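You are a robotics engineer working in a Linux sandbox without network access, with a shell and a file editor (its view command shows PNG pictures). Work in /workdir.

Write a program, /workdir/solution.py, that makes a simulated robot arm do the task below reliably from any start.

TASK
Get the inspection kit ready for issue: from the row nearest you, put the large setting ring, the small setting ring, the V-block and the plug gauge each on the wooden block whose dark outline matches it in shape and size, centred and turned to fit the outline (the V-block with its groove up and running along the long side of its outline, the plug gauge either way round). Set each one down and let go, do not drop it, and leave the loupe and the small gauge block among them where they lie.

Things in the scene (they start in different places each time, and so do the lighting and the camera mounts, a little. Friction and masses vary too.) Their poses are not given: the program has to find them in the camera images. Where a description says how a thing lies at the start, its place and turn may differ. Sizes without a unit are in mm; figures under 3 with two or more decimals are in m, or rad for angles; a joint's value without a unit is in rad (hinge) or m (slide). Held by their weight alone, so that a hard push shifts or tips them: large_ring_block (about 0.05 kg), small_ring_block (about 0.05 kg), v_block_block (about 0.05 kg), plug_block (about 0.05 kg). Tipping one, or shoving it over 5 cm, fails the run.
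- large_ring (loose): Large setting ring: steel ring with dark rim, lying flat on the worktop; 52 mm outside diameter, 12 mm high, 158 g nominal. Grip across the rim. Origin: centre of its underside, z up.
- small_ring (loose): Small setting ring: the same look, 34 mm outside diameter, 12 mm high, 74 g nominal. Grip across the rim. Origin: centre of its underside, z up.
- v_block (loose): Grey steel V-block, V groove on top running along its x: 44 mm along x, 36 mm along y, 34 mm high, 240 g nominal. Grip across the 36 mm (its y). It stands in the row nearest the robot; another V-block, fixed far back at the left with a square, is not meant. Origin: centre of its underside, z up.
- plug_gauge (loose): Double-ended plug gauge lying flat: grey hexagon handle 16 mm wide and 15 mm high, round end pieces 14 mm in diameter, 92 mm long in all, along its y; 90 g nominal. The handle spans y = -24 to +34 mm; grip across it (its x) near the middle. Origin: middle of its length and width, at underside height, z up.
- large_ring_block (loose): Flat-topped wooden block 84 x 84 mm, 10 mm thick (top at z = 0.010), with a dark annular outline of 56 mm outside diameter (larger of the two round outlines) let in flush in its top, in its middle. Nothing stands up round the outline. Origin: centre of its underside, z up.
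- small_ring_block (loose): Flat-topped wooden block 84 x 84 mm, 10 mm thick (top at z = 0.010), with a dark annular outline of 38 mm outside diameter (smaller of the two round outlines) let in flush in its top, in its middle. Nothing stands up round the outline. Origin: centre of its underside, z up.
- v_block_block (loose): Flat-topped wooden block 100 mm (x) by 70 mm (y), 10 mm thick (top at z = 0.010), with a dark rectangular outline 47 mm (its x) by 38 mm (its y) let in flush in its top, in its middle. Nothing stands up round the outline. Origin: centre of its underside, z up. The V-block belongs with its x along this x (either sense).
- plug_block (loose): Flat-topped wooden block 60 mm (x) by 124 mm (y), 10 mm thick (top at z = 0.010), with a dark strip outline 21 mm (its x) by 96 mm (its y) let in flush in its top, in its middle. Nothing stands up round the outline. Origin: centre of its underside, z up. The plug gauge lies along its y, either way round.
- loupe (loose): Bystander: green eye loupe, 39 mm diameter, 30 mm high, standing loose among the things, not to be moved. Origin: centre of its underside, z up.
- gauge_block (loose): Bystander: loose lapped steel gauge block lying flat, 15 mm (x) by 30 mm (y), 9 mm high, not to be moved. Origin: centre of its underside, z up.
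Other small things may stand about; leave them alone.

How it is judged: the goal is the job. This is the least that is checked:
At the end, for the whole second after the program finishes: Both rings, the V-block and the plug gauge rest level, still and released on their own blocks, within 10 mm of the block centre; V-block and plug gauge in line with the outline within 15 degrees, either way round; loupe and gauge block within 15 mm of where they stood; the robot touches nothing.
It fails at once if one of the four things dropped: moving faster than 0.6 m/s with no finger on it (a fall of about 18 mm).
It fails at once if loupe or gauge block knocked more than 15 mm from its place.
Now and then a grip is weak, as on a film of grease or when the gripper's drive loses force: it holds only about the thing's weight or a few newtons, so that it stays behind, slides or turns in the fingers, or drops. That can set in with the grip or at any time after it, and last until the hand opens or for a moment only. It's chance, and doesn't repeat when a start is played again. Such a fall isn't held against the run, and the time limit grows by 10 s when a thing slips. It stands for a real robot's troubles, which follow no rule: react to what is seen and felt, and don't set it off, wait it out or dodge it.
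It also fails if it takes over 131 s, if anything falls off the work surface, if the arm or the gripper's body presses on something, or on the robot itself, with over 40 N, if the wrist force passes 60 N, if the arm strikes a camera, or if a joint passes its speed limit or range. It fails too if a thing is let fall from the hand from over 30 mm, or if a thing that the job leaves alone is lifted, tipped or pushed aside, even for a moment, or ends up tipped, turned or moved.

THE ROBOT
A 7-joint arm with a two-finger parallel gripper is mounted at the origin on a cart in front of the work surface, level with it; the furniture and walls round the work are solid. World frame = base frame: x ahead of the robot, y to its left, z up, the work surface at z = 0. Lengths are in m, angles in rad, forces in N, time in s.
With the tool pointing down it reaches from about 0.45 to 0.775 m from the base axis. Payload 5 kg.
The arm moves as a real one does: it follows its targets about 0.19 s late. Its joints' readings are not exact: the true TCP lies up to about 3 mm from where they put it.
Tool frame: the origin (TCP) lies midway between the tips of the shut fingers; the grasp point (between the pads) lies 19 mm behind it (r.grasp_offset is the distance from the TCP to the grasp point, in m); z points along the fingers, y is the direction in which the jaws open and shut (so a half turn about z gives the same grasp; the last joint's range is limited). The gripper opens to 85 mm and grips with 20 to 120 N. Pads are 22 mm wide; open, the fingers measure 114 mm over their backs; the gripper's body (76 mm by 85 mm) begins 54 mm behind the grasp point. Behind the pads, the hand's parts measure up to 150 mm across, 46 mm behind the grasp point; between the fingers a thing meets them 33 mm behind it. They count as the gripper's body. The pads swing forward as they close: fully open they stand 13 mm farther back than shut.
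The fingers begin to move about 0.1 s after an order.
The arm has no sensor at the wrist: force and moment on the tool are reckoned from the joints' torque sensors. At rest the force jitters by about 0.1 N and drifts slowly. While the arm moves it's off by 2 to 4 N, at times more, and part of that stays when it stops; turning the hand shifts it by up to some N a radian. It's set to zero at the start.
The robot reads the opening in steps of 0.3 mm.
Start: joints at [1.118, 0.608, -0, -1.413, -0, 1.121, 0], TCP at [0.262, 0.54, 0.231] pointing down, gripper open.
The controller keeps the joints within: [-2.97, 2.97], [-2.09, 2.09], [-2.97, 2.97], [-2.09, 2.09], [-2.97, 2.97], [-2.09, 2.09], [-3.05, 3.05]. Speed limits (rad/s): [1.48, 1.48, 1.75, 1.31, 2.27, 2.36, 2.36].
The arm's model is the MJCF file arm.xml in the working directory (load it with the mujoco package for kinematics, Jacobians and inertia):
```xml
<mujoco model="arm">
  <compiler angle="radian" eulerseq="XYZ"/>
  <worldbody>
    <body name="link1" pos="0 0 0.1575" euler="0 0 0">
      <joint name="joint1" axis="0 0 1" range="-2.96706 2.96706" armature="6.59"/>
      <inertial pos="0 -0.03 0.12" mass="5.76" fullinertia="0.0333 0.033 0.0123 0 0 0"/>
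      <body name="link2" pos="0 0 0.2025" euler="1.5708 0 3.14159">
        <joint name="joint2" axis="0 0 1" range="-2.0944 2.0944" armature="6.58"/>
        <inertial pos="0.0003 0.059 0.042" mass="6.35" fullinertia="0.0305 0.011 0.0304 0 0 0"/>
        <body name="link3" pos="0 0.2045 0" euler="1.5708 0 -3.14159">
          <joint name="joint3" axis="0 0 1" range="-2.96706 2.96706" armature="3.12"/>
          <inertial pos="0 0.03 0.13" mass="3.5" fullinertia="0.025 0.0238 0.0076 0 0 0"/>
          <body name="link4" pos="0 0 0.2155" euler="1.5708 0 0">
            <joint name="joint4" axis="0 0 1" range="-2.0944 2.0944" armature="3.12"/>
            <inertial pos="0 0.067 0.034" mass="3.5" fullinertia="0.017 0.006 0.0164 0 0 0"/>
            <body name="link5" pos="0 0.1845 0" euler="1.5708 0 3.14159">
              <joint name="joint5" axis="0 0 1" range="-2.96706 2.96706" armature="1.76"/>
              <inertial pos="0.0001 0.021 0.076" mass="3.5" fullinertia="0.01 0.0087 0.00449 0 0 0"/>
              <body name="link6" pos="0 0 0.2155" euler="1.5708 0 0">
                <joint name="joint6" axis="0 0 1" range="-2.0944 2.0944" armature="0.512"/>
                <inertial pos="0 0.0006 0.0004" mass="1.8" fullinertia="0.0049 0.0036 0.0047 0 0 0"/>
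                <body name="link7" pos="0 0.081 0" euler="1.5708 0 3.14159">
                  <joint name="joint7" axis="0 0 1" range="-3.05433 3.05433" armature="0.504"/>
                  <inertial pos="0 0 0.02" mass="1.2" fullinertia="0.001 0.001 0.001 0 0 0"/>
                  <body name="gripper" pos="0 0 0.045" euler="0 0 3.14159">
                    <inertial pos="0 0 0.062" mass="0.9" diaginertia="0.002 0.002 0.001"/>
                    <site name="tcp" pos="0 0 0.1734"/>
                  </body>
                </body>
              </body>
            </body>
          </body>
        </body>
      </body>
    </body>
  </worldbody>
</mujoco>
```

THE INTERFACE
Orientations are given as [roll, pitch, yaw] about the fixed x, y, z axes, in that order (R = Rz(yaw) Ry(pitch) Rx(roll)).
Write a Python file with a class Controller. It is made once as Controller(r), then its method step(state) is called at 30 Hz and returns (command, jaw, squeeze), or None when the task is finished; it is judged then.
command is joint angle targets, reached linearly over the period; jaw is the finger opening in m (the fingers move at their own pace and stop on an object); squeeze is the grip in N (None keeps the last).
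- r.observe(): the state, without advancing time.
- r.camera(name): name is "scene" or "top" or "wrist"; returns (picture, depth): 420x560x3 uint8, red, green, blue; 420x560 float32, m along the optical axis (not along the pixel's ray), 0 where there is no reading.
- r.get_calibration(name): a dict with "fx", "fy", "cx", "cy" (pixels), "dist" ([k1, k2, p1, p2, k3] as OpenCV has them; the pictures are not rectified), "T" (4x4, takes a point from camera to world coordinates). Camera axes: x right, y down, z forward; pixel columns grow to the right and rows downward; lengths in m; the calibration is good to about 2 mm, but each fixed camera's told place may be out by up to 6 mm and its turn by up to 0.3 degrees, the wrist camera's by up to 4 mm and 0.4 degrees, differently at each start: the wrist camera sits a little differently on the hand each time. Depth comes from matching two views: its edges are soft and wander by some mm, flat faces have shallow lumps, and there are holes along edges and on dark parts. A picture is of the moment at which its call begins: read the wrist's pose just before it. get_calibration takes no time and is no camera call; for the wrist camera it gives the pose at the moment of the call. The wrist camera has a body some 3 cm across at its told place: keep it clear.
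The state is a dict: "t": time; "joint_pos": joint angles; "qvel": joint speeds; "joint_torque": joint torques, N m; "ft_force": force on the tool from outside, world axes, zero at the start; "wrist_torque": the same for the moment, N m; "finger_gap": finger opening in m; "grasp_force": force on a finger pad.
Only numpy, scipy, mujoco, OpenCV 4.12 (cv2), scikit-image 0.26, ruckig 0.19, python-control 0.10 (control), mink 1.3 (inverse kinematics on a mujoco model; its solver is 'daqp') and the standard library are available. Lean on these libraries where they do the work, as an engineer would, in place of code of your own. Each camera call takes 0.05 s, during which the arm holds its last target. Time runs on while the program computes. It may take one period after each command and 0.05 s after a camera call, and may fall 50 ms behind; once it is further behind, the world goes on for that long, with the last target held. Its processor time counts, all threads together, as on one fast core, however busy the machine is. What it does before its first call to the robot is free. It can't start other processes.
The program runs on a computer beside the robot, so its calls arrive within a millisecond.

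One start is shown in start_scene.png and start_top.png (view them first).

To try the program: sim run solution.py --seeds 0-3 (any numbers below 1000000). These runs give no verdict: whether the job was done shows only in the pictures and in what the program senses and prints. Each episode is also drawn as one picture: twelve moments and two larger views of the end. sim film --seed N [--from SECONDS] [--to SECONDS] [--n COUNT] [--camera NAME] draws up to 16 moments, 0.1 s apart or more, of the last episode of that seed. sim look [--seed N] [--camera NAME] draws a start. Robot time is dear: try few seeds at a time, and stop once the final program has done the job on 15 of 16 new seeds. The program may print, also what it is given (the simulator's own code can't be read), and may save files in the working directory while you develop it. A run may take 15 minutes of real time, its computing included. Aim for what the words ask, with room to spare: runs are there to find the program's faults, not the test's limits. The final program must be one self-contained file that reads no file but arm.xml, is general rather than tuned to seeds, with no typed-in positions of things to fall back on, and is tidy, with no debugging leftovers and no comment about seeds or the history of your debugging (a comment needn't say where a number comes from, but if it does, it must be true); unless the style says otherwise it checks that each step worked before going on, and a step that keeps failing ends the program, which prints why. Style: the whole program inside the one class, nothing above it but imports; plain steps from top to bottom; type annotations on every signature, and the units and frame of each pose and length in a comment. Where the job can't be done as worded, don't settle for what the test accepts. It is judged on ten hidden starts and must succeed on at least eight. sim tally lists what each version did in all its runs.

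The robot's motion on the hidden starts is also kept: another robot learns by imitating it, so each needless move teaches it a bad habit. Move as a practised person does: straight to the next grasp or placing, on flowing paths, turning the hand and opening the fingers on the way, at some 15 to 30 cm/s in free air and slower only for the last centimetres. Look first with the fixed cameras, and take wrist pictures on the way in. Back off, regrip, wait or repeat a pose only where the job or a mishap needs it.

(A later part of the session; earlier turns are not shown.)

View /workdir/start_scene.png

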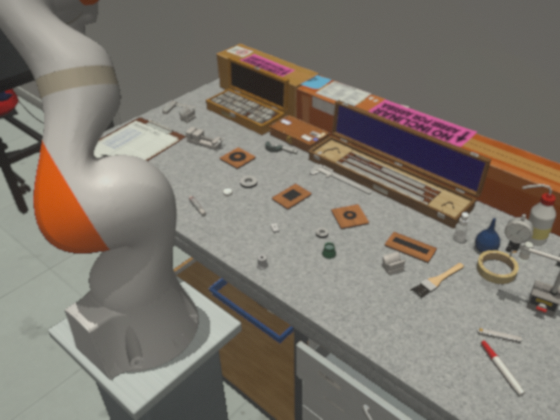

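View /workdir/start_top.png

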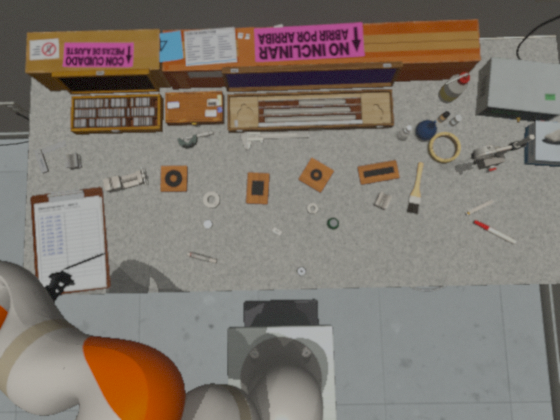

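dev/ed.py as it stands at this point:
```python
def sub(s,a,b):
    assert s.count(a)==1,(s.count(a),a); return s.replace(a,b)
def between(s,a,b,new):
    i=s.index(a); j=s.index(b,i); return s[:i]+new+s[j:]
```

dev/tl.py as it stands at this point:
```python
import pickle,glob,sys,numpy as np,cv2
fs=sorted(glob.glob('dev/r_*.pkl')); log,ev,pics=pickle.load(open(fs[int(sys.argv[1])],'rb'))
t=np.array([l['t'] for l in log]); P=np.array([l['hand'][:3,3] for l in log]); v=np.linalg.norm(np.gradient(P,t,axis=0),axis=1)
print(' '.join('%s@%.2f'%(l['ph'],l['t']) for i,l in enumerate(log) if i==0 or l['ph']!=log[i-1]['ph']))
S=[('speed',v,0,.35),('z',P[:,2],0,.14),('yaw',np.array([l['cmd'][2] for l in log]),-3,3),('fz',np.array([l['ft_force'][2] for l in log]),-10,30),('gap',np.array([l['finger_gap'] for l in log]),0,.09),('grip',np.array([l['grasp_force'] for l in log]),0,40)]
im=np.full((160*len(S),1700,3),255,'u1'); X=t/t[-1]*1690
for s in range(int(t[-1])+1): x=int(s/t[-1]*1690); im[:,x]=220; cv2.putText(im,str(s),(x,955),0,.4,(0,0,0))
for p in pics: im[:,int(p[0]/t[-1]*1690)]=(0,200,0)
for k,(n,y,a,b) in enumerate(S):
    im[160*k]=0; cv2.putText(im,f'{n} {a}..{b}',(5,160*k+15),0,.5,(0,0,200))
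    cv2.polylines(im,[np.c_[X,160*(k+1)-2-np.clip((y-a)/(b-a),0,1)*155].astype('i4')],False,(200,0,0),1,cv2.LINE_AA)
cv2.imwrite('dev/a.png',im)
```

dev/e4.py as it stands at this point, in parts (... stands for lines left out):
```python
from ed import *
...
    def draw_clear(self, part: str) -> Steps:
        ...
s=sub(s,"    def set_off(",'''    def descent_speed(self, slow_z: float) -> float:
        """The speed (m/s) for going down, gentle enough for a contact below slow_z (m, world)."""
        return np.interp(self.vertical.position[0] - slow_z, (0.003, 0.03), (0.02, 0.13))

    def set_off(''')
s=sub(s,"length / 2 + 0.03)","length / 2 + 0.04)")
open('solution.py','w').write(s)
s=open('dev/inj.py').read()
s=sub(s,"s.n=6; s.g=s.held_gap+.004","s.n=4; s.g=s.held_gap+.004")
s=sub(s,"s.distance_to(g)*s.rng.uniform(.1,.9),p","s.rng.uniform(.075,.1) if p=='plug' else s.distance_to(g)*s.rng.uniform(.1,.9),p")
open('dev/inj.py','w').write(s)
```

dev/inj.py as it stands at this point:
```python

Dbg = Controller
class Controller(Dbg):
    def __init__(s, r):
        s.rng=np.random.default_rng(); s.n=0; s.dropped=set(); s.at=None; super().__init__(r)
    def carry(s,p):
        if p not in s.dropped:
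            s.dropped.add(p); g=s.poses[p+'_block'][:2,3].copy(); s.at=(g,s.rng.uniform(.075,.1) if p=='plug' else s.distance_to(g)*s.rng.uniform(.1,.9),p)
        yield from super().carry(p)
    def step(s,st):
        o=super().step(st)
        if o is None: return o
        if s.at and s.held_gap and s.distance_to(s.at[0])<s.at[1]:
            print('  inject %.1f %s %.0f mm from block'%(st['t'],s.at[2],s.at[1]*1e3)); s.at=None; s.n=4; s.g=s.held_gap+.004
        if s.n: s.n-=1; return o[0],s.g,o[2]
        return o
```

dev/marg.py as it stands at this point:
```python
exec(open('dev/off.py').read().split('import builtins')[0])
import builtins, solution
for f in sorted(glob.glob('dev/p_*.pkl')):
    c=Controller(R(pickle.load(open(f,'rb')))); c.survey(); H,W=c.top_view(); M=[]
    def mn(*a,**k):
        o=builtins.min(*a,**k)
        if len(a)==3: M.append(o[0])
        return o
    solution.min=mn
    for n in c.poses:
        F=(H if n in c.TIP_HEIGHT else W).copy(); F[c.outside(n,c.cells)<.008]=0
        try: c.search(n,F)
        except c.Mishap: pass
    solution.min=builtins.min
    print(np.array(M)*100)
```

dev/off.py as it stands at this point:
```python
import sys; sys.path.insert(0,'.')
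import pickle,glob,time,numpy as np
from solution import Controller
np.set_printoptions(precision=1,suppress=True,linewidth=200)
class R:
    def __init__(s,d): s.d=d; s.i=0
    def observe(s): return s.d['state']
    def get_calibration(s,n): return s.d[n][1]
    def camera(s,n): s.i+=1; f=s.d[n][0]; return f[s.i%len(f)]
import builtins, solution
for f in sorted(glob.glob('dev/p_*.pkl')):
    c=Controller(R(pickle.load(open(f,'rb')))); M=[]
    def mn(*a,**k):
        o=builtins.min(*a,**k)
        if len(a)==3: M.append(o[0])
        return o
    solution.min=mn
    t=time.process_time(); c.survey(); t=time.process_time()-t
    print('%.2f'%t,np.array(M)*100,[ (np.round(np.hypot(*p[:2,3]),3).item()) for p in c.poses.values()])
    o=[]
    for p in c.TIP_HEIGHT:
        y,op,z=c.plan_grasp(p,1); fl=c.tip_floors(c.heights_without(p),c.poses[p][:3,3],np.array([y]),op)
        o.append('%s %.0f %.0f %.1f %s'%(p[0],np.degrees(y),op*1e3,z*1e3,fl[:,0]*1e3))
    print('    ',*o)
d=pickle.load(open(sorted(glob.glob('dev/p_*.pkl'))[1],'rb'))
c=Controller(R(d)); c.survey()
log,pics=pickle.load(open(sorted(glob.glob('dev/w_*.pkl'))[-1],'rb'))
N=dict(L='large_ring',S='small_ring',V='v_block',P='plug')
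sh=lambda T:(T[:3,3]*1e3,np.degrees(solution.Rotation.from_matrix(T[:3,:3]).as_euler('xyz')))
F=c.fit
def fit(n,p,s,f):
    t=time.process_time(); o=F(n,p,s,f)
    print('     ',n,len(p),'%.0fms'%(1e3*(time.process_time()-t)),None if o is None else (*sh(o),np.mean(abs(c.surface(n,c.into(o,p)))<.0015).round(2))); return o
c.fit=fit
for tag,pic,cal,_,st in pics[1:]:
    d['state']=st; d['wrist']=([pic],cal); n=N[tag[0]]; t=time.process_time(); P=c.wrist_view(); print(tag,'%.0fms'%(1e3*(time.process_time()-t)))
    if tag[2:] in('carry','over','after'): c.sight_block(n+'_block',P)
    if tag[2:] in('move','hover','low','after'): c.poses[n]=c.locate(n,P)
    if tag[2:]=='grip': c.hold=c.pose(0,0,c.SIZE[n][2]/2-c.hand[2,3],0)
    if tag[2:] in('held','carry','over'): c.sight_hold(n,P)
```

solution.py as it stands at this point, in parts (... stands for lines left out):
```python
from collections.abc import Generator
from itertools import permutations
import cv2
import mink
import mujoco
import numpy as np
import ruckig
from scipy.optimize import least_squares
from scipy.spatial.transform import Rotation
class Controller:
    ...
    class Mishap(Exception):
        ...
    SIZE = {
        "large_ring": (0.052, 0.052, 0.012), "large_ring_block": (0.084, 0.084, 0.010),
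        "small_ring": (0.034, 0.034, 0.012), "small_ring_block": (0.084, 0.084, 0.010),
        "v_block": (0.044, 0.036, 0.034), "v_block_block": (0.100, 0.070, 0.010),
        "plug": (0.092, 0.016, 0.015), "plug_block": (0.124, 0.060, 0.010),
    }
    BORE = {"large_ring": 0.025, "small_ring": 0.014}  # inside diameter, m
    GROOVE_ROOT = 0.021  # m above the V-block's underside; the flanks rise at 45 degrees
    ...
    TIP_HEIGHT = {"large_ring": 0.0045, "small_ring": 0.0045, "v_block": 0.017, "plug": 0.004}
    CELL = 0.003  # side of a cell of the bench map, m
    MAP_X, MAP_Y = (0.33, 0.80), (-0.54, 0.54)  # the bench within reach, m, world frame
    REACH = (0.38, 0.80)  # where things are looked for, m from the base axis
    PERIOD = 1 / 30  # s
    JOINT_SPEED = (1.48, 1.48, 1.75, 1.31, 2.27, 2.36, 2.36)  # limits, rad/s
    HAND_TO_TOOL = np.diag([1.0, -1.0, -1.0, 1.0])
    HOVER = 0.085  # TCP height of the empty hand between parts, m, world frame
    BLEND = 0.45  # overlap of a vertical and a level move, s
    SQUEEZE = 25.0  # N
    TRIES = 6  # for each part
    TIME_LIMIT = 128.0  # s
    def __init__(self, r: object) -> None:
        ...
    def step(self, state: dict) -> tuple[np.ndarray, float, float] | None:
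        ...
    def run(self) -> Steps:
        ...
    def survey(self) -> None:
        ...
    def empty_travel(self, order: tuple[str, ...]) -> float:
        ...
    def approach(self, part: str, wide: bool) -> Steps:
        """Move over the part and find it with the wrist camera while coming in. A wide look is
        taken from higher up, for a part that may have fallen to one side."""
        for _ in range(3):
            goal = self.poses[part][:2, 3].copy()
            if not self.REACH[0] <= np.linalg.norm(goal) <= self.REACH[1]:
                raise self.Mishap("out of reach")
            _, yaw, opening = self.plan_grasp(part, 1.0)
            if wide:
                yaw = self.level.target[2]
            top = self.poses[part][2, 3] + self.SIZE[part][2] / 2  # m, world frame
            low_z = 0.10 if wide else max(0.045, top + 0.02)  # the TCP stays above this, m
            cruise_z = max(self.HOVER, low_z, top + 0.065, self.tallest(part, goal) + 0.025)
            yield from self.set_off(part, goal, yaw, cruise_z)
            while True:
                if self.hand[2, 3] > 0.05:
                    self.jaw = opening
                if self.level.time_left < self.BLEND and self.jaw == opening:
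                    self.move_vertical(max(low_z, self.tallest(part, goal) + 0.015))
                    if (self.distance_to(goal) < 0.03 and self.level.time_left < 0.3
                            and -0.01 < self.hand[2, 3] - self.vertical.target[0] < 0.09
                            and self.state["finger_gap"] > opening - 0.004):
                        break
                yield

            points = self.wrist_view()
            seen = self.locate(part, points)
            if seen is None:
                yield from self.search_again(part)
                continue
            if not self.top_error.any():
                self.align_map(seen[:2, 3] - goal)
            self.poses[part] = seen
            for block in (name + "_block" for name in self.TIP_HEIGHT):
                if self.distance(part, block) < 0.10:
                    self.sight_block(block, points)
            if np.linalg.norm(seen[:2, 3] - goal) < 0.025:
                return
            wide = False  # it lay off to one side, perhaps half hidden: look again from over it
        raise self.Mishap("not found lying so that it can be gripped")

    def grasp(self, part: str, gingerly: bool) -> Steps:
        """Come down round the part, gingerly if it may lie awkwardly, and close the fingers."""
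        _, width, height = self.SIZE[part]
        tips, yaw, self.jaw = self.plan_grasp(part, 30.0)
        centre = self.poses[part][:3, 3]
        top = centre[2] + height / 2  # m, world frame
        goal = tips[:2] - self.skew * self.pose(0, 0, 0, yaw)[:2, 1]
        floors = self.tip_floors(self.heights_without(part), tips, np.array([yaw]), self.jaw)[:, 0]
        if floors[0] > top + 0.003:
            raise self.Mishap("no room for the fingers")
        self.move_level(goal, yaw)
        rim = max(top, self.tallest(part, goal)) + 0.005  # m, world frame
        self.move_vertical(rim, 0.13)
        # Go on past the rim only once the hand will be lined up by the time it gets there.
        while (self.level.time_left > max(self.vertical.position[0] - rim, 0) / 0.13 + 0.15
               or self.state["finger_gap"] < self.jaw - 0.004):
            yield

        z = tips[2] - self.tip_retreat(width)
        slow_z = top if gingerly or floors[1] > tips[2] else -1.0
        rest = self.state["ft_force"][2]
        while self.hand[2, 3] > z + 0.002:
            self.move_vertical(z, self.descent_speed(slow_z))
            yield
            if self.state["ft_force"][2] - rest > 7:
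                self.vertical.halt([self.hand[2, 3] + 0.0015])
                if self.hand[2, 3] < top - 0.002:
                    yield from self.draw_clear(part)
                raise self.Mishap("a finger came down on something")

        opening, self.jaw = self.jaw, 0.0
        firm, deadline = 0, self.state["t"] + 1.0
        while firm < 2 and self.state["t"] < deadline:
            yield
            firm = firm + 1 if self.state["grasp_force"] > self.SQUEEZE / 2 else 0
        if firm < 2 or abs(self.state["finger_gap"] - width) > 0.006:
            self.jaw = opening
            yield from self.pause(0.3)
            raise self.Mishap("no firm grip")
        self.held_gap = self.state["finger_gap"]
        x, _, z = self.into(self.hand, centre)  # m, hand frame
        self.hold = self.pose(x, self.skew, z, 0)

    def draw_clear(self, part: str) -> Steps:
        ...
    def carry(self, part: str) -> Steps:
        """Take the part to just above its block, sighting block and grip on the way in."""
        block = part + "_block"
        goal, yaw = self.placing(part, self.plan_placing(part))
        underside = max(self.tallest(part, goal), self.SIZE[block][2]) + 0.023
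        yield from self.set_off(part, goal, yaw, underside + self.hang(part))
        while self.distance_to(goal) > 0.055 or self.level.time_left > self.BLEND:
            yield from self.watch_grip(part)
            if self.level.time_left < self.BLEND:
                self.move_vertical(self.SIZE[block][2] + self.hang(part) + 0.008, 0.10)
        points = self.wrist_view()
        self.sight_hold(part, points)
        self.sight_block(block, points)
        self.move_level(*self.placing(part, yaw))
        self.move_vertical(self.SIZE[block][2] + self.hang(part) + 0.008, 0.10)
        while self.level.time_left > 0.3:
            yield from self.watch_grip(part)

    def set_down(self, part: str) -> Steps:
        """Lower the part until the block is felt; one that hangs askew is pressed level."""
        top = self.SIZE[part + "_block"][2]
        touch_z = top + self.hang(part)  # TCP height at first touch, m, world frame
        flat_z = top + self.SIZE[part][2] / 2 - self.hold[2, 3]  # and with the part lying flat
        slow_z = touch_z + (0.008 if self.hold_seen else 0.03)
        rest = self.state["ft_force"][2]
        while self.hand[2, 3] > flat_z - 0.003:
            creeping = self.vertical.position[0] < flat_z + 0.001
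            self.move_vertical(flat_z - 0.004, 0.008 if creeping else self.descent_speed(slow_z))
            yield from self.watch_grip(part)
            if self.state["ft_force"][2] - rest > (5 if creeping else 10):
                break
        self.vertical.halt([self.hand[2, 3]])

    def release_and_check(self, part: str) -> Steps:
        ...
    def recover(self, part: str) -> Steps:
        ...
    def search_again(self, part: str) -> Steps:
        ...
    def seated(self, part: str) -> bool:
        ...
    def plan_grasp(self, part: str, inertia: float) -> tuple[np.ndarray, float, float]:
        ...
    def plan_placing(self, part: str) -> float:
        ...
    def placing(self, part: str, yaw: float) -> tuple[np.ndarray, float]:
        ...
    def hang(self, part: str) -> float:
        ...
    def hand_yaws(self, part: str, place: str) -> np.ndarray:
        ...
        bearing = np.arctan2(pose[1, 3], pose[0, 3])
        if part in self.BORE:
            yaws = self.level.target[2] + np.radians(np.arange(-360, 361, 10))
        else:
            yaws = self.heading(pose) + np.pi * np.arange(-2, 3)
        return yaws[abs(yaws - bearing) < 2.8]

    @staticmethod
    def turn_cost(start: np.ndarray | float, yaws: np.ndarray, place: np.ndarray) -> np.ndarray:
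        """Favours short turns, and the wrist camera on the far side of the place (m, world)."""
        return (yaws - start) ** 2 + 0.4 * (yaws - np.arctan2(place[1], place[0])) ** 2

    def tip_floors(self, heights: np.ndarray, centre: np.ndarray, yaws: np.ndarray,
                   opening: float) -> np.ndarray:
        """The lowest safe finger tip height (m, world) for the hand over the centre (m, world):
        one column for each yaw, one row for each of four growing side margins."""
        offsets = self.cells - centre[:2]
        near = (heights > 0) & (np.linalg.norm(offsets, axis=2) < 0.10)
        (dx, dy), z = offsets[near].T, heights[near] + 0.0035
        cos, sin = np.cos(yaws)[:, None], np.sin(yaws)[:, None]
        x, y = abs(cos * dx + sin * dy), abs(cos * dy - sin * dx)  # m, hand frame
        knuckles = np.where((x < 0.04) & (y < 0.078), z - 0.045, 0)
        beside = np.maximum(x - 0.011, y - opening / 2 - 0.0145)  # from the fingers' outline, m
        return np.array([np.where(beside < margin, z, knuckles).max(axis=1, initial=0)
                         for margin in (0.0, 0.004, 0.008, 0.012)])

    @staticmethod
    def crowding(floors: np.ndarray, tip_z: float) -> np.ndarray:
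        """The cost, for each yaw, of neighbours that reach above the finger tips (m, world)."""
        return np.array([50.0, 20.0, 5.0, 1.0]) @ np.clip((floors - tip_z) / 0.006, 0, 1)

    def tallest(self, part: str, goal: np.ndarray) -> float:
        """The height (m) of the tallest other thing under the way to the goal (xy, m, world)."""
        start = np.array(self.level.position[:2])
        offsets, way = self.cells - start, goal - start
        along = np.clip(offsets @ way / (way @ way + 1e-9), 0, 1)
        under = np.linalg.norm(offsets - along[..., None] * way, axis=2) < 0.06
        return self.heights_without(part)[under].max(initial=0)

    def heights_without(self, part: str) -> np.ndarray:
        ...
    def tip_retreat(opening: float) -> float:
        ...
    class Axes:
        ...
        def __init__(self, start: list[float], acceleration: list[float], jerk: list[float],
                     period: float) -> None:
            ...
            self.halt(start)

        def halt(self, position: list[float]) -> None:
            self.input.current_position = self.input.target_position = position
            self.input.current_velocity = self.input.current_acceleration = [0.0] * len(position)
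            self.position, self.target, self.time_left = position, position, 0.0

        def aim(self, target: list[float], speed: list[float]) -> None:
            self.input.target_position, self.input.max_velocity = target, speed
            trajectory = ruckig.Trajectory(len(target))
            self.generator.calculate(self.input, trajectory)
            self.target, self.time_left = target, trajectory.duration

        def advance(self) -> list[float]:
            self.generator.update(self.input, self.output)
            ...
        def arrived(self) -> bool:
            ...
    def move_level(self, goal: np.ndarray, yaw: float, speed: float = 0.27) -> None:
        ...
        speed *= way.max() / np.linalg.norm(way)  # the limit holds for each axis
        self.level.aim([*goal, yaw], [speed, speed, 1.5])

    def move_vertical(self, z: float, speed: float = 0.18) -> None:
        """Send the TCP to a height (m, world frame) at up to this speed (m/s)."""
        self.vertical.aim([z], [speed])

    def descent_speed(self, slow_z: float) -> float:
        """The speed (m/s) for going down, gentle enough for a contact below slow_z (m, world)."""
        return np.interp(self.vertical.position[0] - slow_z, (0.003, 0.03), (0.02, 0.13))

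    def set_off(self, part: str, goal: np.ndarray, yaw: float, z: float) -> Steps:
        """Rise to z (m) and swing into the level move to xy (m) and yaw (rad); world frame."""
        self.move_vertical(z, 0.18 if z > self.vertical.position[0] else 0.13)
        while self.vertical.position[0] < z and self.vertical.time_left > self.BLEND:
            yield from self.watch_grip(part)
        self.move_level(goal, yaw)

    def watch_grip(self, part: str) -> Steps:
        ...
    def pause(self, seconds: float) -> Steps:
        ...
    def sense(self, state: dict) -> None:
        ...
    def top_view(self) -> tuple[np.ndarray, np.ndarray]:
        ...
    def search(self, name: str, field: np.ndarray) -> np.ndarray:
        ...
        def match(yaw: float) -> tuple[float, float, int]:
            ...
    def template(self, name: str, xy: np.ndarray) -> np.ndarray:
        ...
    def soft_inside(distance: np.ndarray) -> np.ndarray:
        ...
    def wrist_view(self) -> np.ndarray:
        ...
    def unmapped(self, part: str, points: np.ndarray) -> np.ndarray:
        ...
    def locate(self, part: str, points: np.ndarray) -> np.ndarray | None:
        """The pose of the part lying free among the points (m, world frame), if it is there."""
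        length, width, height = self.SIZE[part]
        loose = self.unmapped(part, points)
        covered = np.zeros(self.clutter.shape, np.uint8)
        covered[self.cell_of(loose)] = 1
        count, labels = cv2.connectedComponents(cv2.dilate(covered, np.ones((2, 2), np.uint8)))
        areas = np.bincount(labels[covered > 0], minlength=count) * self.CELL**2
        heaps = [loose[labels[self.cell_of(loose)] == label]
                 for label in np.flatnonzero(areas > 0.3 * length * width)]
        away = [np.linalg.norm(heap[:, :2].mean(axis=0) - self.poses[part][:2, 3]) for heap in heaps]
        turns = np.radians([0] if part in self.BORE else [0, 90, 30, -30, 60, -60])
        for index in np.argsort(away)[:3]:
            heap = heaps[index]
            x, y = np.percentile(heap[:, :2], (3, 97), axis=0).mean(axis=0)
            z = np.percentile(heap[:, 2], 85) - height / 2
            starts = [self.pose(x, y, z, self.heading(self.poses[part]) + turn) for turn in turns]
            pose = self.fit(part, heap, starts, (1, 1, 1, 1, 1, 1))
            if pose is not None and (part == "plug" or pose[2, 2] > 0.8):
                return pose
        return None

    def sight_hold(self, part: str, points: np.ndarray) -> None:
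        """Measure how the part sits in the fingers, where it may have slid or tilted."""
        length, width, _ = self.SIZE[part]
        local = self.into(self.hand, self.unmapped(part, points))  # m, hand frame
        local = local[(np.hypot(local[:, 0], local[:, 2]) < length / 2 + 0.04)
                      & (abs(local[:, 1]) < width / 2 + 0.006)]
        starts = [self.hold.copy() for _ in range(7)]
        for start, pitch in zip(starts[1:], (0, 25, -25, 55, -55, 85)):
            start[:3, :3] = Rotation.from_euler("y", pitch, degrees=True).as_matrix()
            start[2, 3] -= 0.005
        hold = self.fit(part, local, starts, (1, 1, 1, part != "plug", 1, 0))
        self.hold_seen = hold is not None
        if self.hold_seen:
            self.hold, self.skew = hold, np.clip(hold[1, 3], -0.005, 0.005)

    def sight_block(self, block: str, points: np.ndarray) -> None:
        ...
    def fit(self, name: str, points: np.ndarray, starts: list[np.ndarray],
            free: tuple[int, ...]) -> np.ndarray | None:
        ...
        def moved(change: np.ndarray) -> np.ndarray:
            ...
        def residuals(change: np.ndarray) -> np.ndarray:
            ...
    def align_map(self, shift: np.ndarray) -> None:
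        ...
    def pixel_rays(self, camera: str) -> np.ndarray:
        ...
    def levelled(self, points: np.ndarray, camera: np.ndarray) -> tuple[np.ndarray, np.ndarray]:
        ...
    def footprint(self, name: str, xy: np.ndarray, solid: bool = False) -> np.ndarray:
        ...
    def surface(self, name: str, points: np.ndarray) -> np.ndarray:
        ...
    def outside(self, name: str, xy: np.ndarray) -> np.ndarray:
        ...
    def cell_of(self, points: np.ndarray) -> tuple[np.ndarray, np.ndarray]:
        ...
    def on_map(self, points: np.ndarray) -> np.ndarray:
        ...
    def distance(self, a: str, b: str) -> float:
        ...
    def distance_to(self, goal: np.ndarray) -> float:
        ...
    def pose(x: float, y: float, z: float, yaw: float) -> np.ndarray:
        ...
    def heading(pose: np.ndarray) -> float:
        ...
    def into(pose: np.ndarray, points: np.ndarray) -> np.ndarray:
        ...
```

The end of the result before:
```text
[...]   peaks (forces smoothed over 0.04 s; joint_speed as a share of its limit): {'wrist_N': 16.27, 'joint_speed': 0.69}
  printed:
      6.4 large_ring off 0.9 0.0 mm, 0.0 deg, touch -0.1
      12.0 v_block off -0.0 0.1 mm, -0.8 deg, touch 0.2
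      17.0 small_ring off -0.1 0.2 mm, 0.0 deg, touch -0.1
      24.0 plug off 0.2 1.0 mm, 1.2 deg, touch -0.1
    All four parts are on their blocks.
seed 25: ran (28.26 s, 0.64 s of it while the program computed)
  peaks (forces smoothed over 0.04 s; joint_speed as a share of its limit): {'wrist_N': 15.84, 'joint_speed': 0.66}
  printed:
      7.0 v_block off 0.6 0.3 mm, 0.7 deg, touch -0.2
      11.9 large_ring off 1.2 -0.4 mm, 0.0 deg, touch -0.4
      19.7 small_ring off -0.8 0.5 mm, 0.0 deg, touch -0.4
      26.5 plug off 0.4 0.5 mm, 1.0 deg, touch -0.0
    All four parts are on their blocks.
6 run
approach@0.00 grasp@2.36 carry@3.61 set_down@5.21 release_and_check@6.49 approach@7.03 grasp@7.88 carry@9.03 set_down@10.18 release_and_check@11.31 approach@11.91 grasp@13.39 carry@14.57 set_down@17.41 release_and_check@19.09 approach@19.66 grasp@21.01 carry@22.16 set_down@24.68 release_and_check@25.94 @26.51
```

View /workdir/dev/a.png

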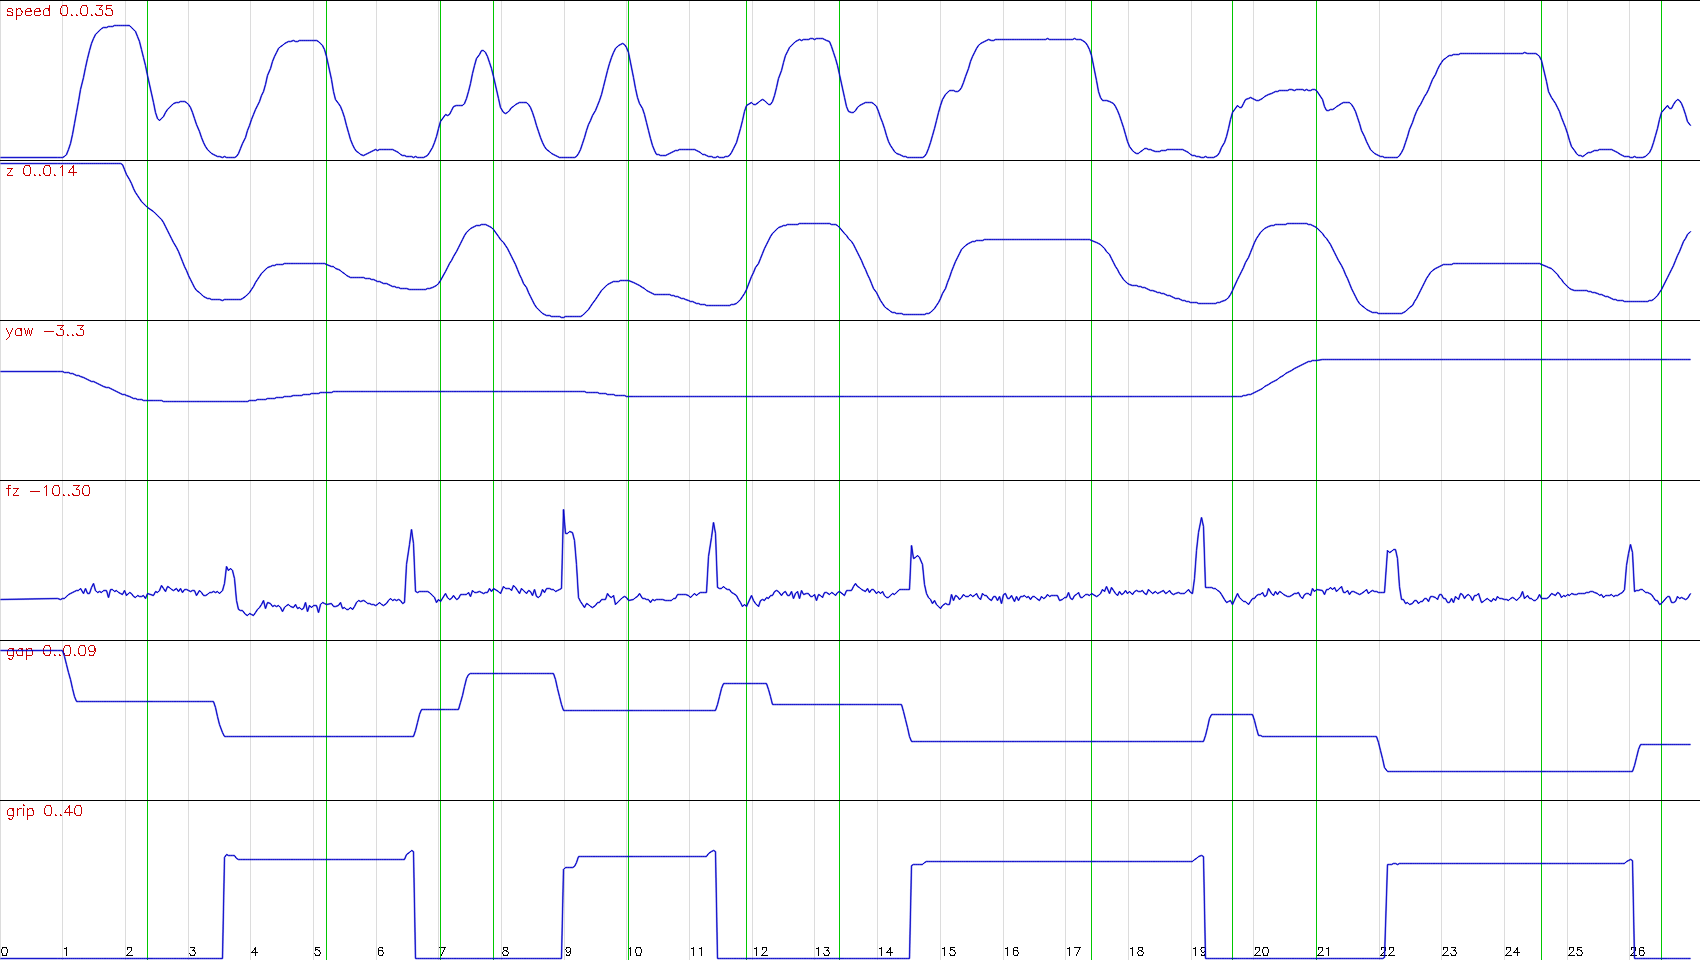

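```bash
cd /workdir; cat > dev/e6.py <<'E'
from ed import *
s=open('solution.py').read()
s=between(s,"    def descent_speed(","    def set_off(",'''    def move_down(self, z: float, slow_z: float) -> None:
        """Head down to z, gently enough for a contact from slow_z on (m, world frame)."""
        if slow_z <= z:
            self.move_vertical(z, self.DESCENT)
        elif self.vertical.position[0] > slow_z + 0.002:
            self.vertical.aim([slow_z], [self.DESCENT], -self.GENTLE)
        else:
            self.move_vertical(z, self.GENTLE)

''')
s=sub(s,"""    SQUEEZE =""","""    DESCENT, GENTLE, CREEP = 0.13, 0.02, 0.008  # going down: in free air, near contact, onto it; m/s
    SQUEEZE =""")
s=sub(s,"""        def aim(self, target: list[float], speed: list[float]) -> None:
            self.input.target_position, self.input.max_velocity = target, speed
""","""        def aim(self, target: list[float], speed: list[float], end_speed: float = 0.0) -> None:
            self.input.target_position, self.input.max_velocity = target, speed
            self.input.target_velocity = [end_speed] * len(target)
""")
s=sub(s,"""            self.position, self.target, self.time_left = position""","""            self.input.target_velocity = [0.0] * len(position)
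            self.position, self.target, self.time_left = position""")
s=sub(s,"slow_z = top if gingerly or floors[1] > tips[2] else -1.0","slow_z = top + 0.003 if gingerly or floors[1] > tips[2] else z")
s=sub(s,"self.move_vertical(z, self.descent_speed(slow_z))","self.move_down(z, slow_z)")
s=sub(s,"""            self.move_vertical(flat_z - 0.004, 0.008 if creeping else self.descent_speed(slow_z))
""","""            if creeping:
                self.move_vertical(flat_z - 0.004, self.CREEP)
            else:
                self.move_down(flat_z - 0.004, slow_z)
""")
s=sub(s,"(0.008 if self.hold_seen else 0.03)","(0.010 if self.hold_seen else 0.03)")
s=s.replace("self.hang(part) + 0.008, 0.10)","self.hang(part) + 0.010, self.DESCENT)")
s=sub(s,"self.move_vertical(rim, 0.13)","self.move_vertical(rim, self.DESCENT)")
s=sub(s,"0) / 0.13 + 0.15","0) / self.DESCENT + 0.15")
s=sub(s,"else 0.13)","else self.DESCENT)")
open('solution.py','w').write(s)
s=open('dev/inj.py').read()
s=sub(s,"s.rng.uniform(.075,.1) if p=='plug' else ","")
s+='''    def locate(s,p,pts):
        if len(s.dropped)==2 and not hasattr(s,'blind') and not s.held_gap and p in s.dropped:
            s.blind=1; print('  blind',p); return None
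        return super().locate(p,pts)
'''
open('dev/inj.py','w').write(s)
E
python dev/e6.py;cat solution.py dev/tail.py dev/inj.py > dev/dbg2.py; sim run dev/dbg2.py --seeds 30-33 | grep -v drawn; python dev/tl.py -1
```

View /workdir/dev/a.png

```text
seed 30: ran (49.47 s, 0.83 s of it while the program computed)
  peaks (forces smoothed over 0.04 s; joint_speed as a share of its limit): {'wrist_N': 16.91, 'joint_speed': 0.63}
  printed:
      inject 5.9 small_ring 197 mm from block
    6.2 s, small_ring: slipped in the fingers.
      12.5 small_ring off 0.4 -0.1 mm, 0.0 deg, touch -0.3
      inject 16.9 large_ring 173 mm from block
    17.2 s, large_ring: slipped in the fingers.
      blind large_ring
      28.8 large_ring off -0.4 0.0 mm, 0.0 deg, touch -0.2
      inject 32.5 plug 58 mm from block
    32.9 s, plug: slipped in the fingers.
      38.3 plug off -0.1 0.2 mm, -0.5 deg, touch -0.1
      inject 42.2 v_block 119 mm from block
      hold 42.47 v_block [ -8.9  -3.1 -25. ] 21
    42.5 s, v_block: slipped in the fingers.
      hold 46.17 v_block [-0.3  0.4  0.6] 18
      47.7 v_block off 2.6 1.0 mm, -1.3 deg, touch 5.6
    All four parts are on their blocks.
seed 31: ran (49.87 s, 0.83 s of it while the program computed)
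  peaks (forces smoothed over 0.04 s; joint_speed as a share of its limit): {'wrist_N': 15.2, 'joint_speed': 0.67}
  printed:
      inject 5.5 small_ring 129 mm from block
    5.8 s, small_ring: slipped in the fingers.
      hold 9.38 small_ring [-0.3 -2.1 -2.9] 19
      11.0 small_ring off 0.2 0.8 mm, 0.0 deg, touch 3.5
      inject 14.3 v_block 175 mm from block
    14.6 s, v_block: slipped in the fingers.
      blind v_block
      28.8 v_block off 0.1 0.4 mm, -0.2 deg, touch 0.5
      inject 33.0 large_ring 132 mm from block
    33.3 s, large_ring: slipped in the fingers.
      39.3 large_ring off 0.3 -0.0 mm, 0.0 deg, touch -0.1
      inject 42.8 plug 112 mm from block
      hold 43.00 plug [ -8.9   0.4 -24.5] 21
    43.1 s, plug: slipped in the fingers.
      hold 46.37 plug [ 0.1 -1.   3.1] 12
      48.1 plug off 1.0 0.7 mm, 0.1 deg, touch 3.8
    All four parts are on their blocks.
seed 32: ran (89.25 s, 1.57 s of it while the program computed)
  peaks (forces smoothed over 0.04 s; joint_speed as a share of its limit): {'wrist_N': 14.44, 'joint_speed': 0.4}
  printed:
      inject 5.8 large_ring 118 mm from block
      hold 6.01 large_ring [ -7.8  -7.7 -11.2] 8
    6.1 s, large_ring: slipped in the fingers.
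      nofit 7.16 large_ring 876 (1, 1, 1, 1, 1, 1)
      nofit 12.58 large_ring 849 (1, 1, 1, 1, 1, 1)
      nofit 18.05 large_ring 824 (1, 1, 1, 1, 1, 1)
    21.0 s, large_ring: not found lying so that it can be gripped.
      nofit 23.47 large_ring 821 (1, 1, 1, 1, 1, 1)
      nofit 28.93 large_ring 830 (1, 1, 1, 1, 1, 1)
      nofit 34.38 large_ring 819 (1, 1, 1, 1, 1, 1)
    37.4 s, large_ring: not found lying so that it can be gripped.
      nofit 39.84 large_ring 817 (1, 1, 1, 1, 1, 1)
      nofit 45.31 large_ring 830 (1, 1, 1, 1, 1, 1)
      nofit 50.76 large_ring 826 (1, 1, 1, 1, 1, 1)
    53.7 s, large_ring: not found lying so that it can be gripped.
      nofit 56.22 large_ring 816 (1, 1, 1, 1, 1, 1)
      nofit 61.64 large_ring 824 (1, 1, 1, 1, 1, 1)
      nofit 67.07 large_ring 838 (1, 1, 1, 1, 1, 1)
    70.0 s, large_ring: not found lying so that it can be gripped.
      nofit 72.53 large_ring 840 (1, 1, 1, 1, 1, 1)
      nofit 72.53 large_ring 109 (1, 1, 1, 1, 1, 1)
      nofit 77.97 large_ring 832 (1, 1, 1, 1, 1, 1)
      nofit 83.42 large_ring 827 (1, 1, 1, 1, 1, 1)
    86.4 s, large_ring: not found lying so that it can be gripped.
    Stopped: large_ring failed 6 times.
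seed 33: ran (52.83 s, 0.74 s of it while the program computed)
  peaks (forces smoothed over 0.04 s; joint_speed as a share of its limit): {'wrist_N': 18.62, 'joint_speed': 0.68}
  printed:
      inject 4.8 v_block 469 mm from block
    5.0 s, v_block: slipped in the fingers.
      12.8 v_block off 0.6 0.1 mm, 0.5 deg, touch 0.1
      inject 16.0 large_ring 50 mm from block
    16.3 s, large_ring: slipped in the fingers.
      blind large_ring
      28.5 large_ring off -0.5 1.4 mm, 0.0 deg, touch -0.3
      inject 32.6 small_ring 50 mm from block
    32.9 s, small_ring: slipped in the fingers.
      38.2 small_ring off -0.4 0.7 mm, 0.0 deg, touch -0.4
      inject 41.8 plug 412 mm from block
    42.1 s, plug: slipped in the fingers.
      49.7 plug off 0.1 1.1 mm, -1.0 deg, touch -0.1
    All four parts are on their blocks.
4 run
approach@0.00 grasp@3.59 carry@4.74 recover@6.09 approach@6.36 @86.41
```

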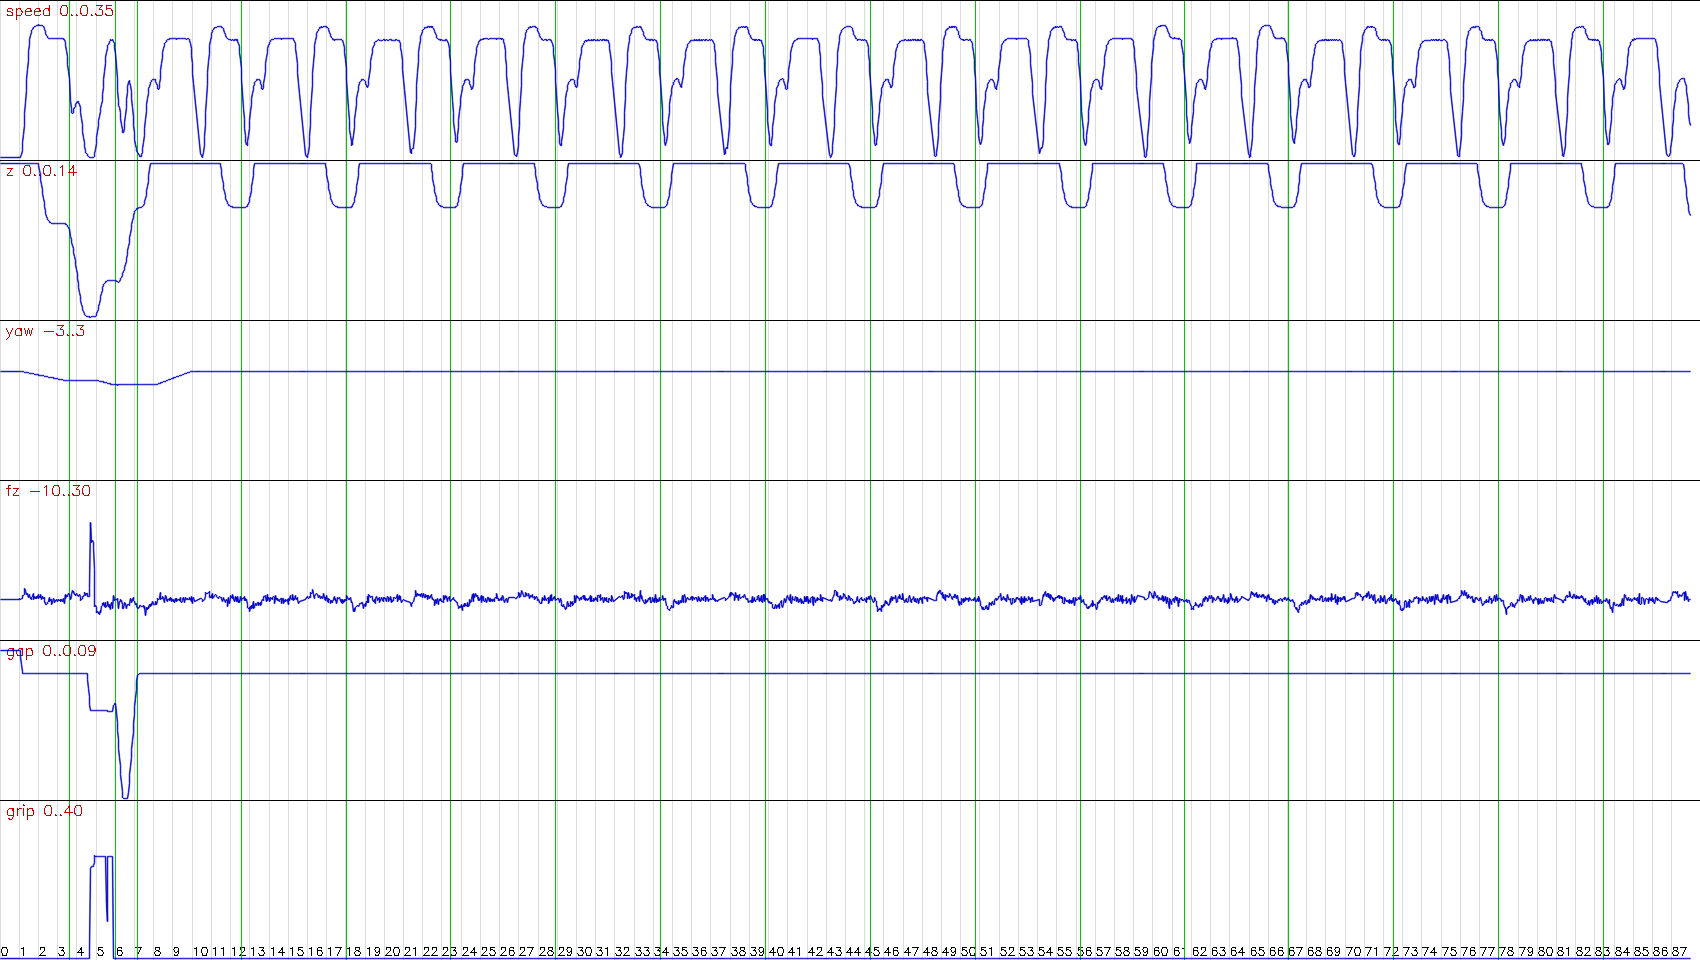

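```bash
cd /workdir; sim film --seed 32 --from 5.6 --to 7.4 --n 9 --camera wrist; cat > dev/c.py <<'E'
import pickle,glob,numpy as np,cv2,os
log,ev,pics=pickle.load(open(sorted(glob.glob('dev/r_*.pkl'))[-1],'rb'))
o=[]
for t,P,H in pics[1:4]:
    im=np.zeros((400,400,3),'u1'); Q=(P[:,:2]-H[:2,3])*2000+200
    col=cv2.applyColorMap(np.clip(P[:,2]/.03*255,0,255).astype('u1'),cv2.COLORMAP_TURBO)[:,0]
    for q,c in zip(Q,col): cv2.circle(im,(int(q[0]),int(q[1])),1,c.tolist(),-1)
    o.append(im)
f=sorted(glob.glob('pics/part*'),key=os.path.getmtime)[-1]
cv2.imwrite('dev/a.png',np.vstack([cv2.imread(f),np.hstack(o)]))
E
python dev/c.py
```

View /workdir/dev/a.png

```text
picture: /workdir/pics/part_7_32.png
```

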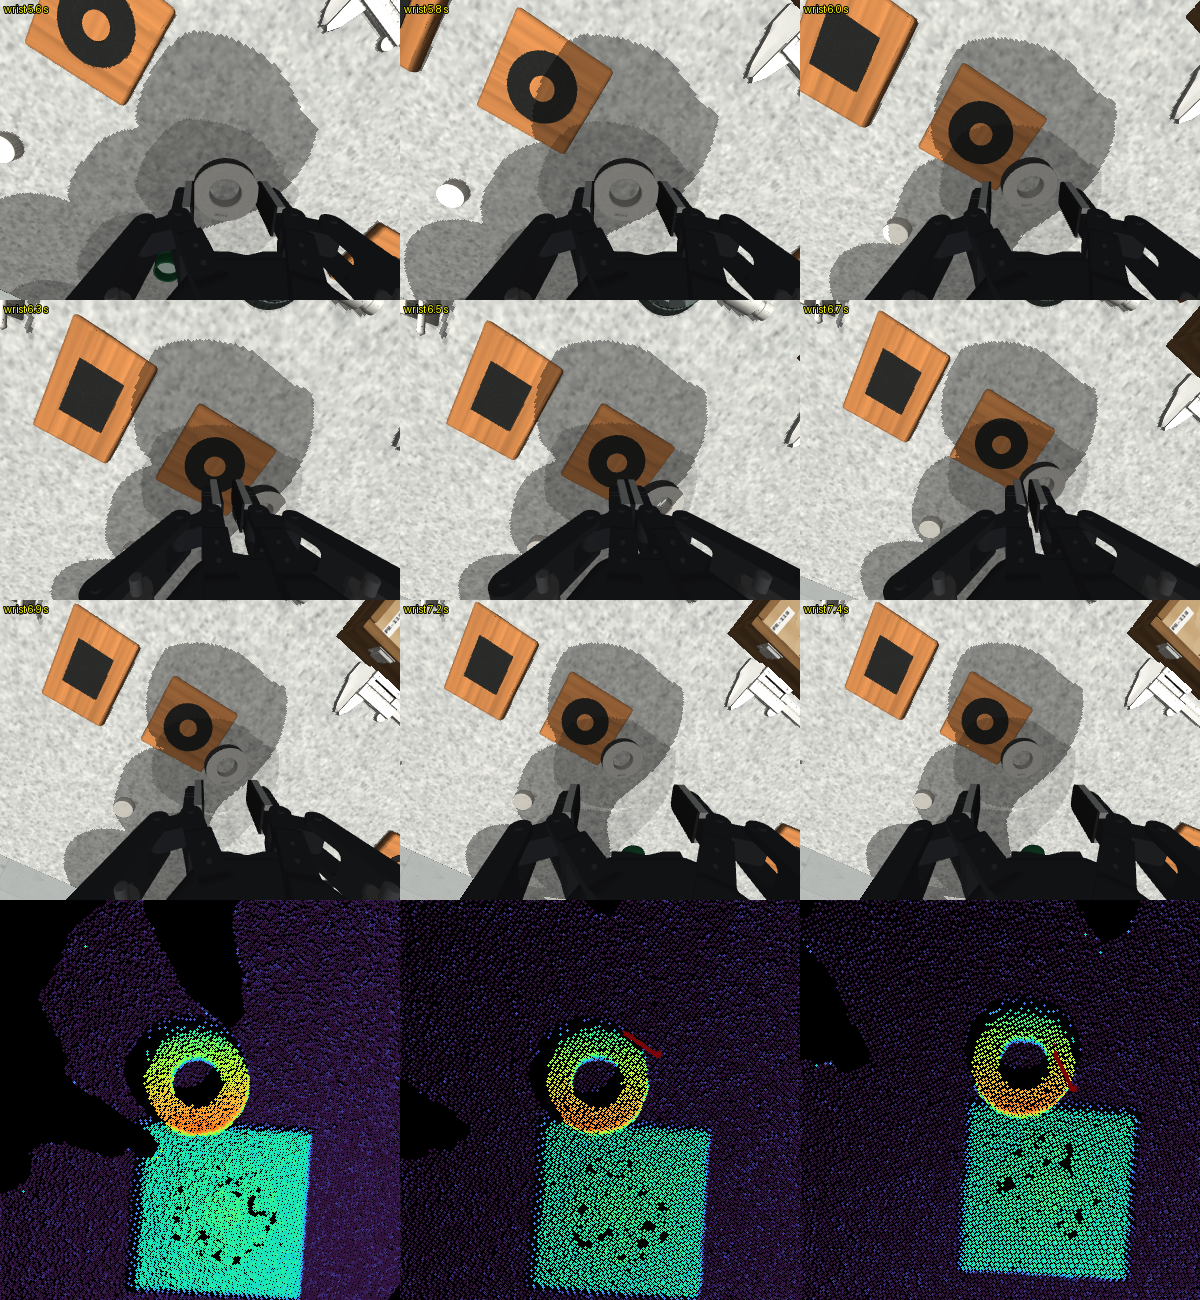

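```bash
cd /workdir; cat > dev/e7.py <<'E'
from ed import *
s=open('solution.py').read()
s=sub(s,"""            z = np.percentile(heap[:, 2], 85) - height / 2
            starts = [self.pose(x, y, z, self.heading(self.poses[part]) + turn) for turn in turns]
""","""            z = np.percentile(heap[:, 2], 70) - height / 2
            starts = [self.pose(x, y, z, self.heading(self.poses[part]) + turn) for turn in turns]
            # A fallen part may lean on the edge of a block.
            starts += [start @ self.tilted(*lean) for start in starts[:2]
                       for lean in ((0.3, 0), (-0.3, 0), (0, 0.3), (0, -0.3))]
""")
s=between(s,"        starts = [self.hold.copy()","        hold = self.fit(","""        x, y, z = self.hold[:3, 3]
        starts = [self.hold] + [self.pose(x, y, z - 0.005, 0) @ self.tilted(0, pitch)
                                for pitch in (0, 0.4, -0.4, 0.9, -0.9, 1.5)]
""")
s=sub(s,"""        if self.hold_seen:
            self.hold, self.skew = hold, np.clip(hold[1, 3], -0.005, 0.005)
""","""        if not self.hold_seen:
            return
        if hold[2, 2] > 0.998 and abs(hold[1, 3]) < 0.006 and self.state["grasp_force"] > self.SQUEEZE / 2:
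            self.skew = hold[1, 3]  # a part gripped squarely marks the middle of the jaws
        self.hold = hold
""")
s=sub(s,'''    @staticmethod
    def heading(''','''    @staticmethod
    def tilted(roll: float, pitch: float) -> np.ndarray:
        """The pose that only rolls about x and pitches about y, rad."""
        pose = np.eye(4)
        pose[:3, :3] = Rotation.from_euler("xy", (roll, pitch)).as_matrix()
        return pose

    @staticmethod
    def heading(''')
s=sub(s,"""                yield from self.search_again(part)
                continue
""","""                yield from self.search_again(part)
                raise self.Mishap("not recognised from close up; looked for it from above")
""")
s=sub(s,"not found lying so that it can be gripped","not seen twice in the same place")
open('solution.py','w').write(s)
E
python dev/e7.py; cat > dev/syn.py <<'E'
exec(open('dev/off.py').read().split('import builtins')[0])
from scipy.spatial.transform import Rotation as Ro
c=Controller(R(pickle.load(open(sorted(glob.glob('dev/p_*.pkl'))[1],'rb'))))
log,ev,pics=pickle.load(open(sorted(glob.glob('dev/r_*.pkl'))[-1],'rb'))
c.poses={'large_ring_block':[e[3] for e in ev if e[1]=='large_ring_block'][0]}
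for t,P,H in pics[1:6]:
    c.poses['large_ring']=c.pose(*H[:2,3],0,0); P=P[(np.linalg.norm(P[:,:2]-H[:2,3],axis=1)<.08)&(P[:,2]<.05)]
    o=c.locate('large_ring',P.astype(float)); print(None if o is None else (o[:3,3]*1e3,np.degrees(np.arccos(o[2,2]))))
# synthetic ray-marched views of leaning parts
rng=np.random.default_rng(0)
for n in c.TIP_HEIGHT:
    bad=0;err=[];T=[]
    for k in range(40):
        tilt=rng.uniform(0,.22 if n=='plug' else .45); az=rng.uniform(0,6.3); yaw=rng.uniform(-3,3)
        Rm=Ro.from_rotvec(tilt*np.array([np.cos(az),np.sin(az),0])).as_matrix()@Ro.from_euler('z',yaw).as_matrix()
        M=np.eye(4); M[:3,:3]=Rm; M[:3,3]=[.55,0,abs(Rm[2])@c.SIZE[n]/2]
        g=np.arange(-.07,.07,.0016); tg=np.stack([*np.meshgrid(g+.55,g),np.zeros((len(g),)*2)],-1).reshape(-1,3); a=rng.uniform(0,6.3); cam=np.array([.55+.08*np.cos(a),.08*np.sin(a),.23])
        d=tg-cam; L=np.linalg.norm(d,axis=1); d/=L[:,None]; s=L-.07
        for _ in range(50): p=cam+d*s[:,None]; s=s+np.minimum(c.surface(n,c.into(M,p)),p[:,2])
        p=p+d*rng.normal(0,.0004,(len(p),1))
        c.poses={n:c.pose(.56,.01,0,yaw+rng.uniform(-1.6,1.6))}; t=time.process_time(); o=c.locate(n,p); T.append(time.process_time()-t)
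        if o is None: bad+=1
        else: err.append((np.linalg.norm(o[:3,3]-M[:3,3])*1e3,0 if n in c.BORE else np.degrees(np.arccos(min(1,abs(o[:3,0]@M[:3,0]))))))
    print(n,'missed',bad,'worst',np.max(err,0),'ms',max(T)*1e3)
E
OMP_NUM_THREADS=1 python dev/syn.py
```

```text
(array([578. , 157.7,  11.3]), np.float64(13.153554530640243))
(array([578.1, 157.7,  11. ]), np.float64(12.73573296467904))
(array([577.2, 157.6,  11. ]), np.float64(12.992738730795207))
(array([577.4, 157.4,  11. ]), np.float64(12.72434195768326))
(array([577. , 157.6,  11. ]), np.float64(13.200041460723988))
large_ring missed 1 worst [0.2 0. ] ms 26.664249999999832
small_ring missed 0 worst [0.1 0. ] ms 15.053151000000042
v_block missed 0 worst [0.5 0.3] ms 18.940473999999874
plug missed 0 worst [1.1 0.1] ms 10.75910800000024
```

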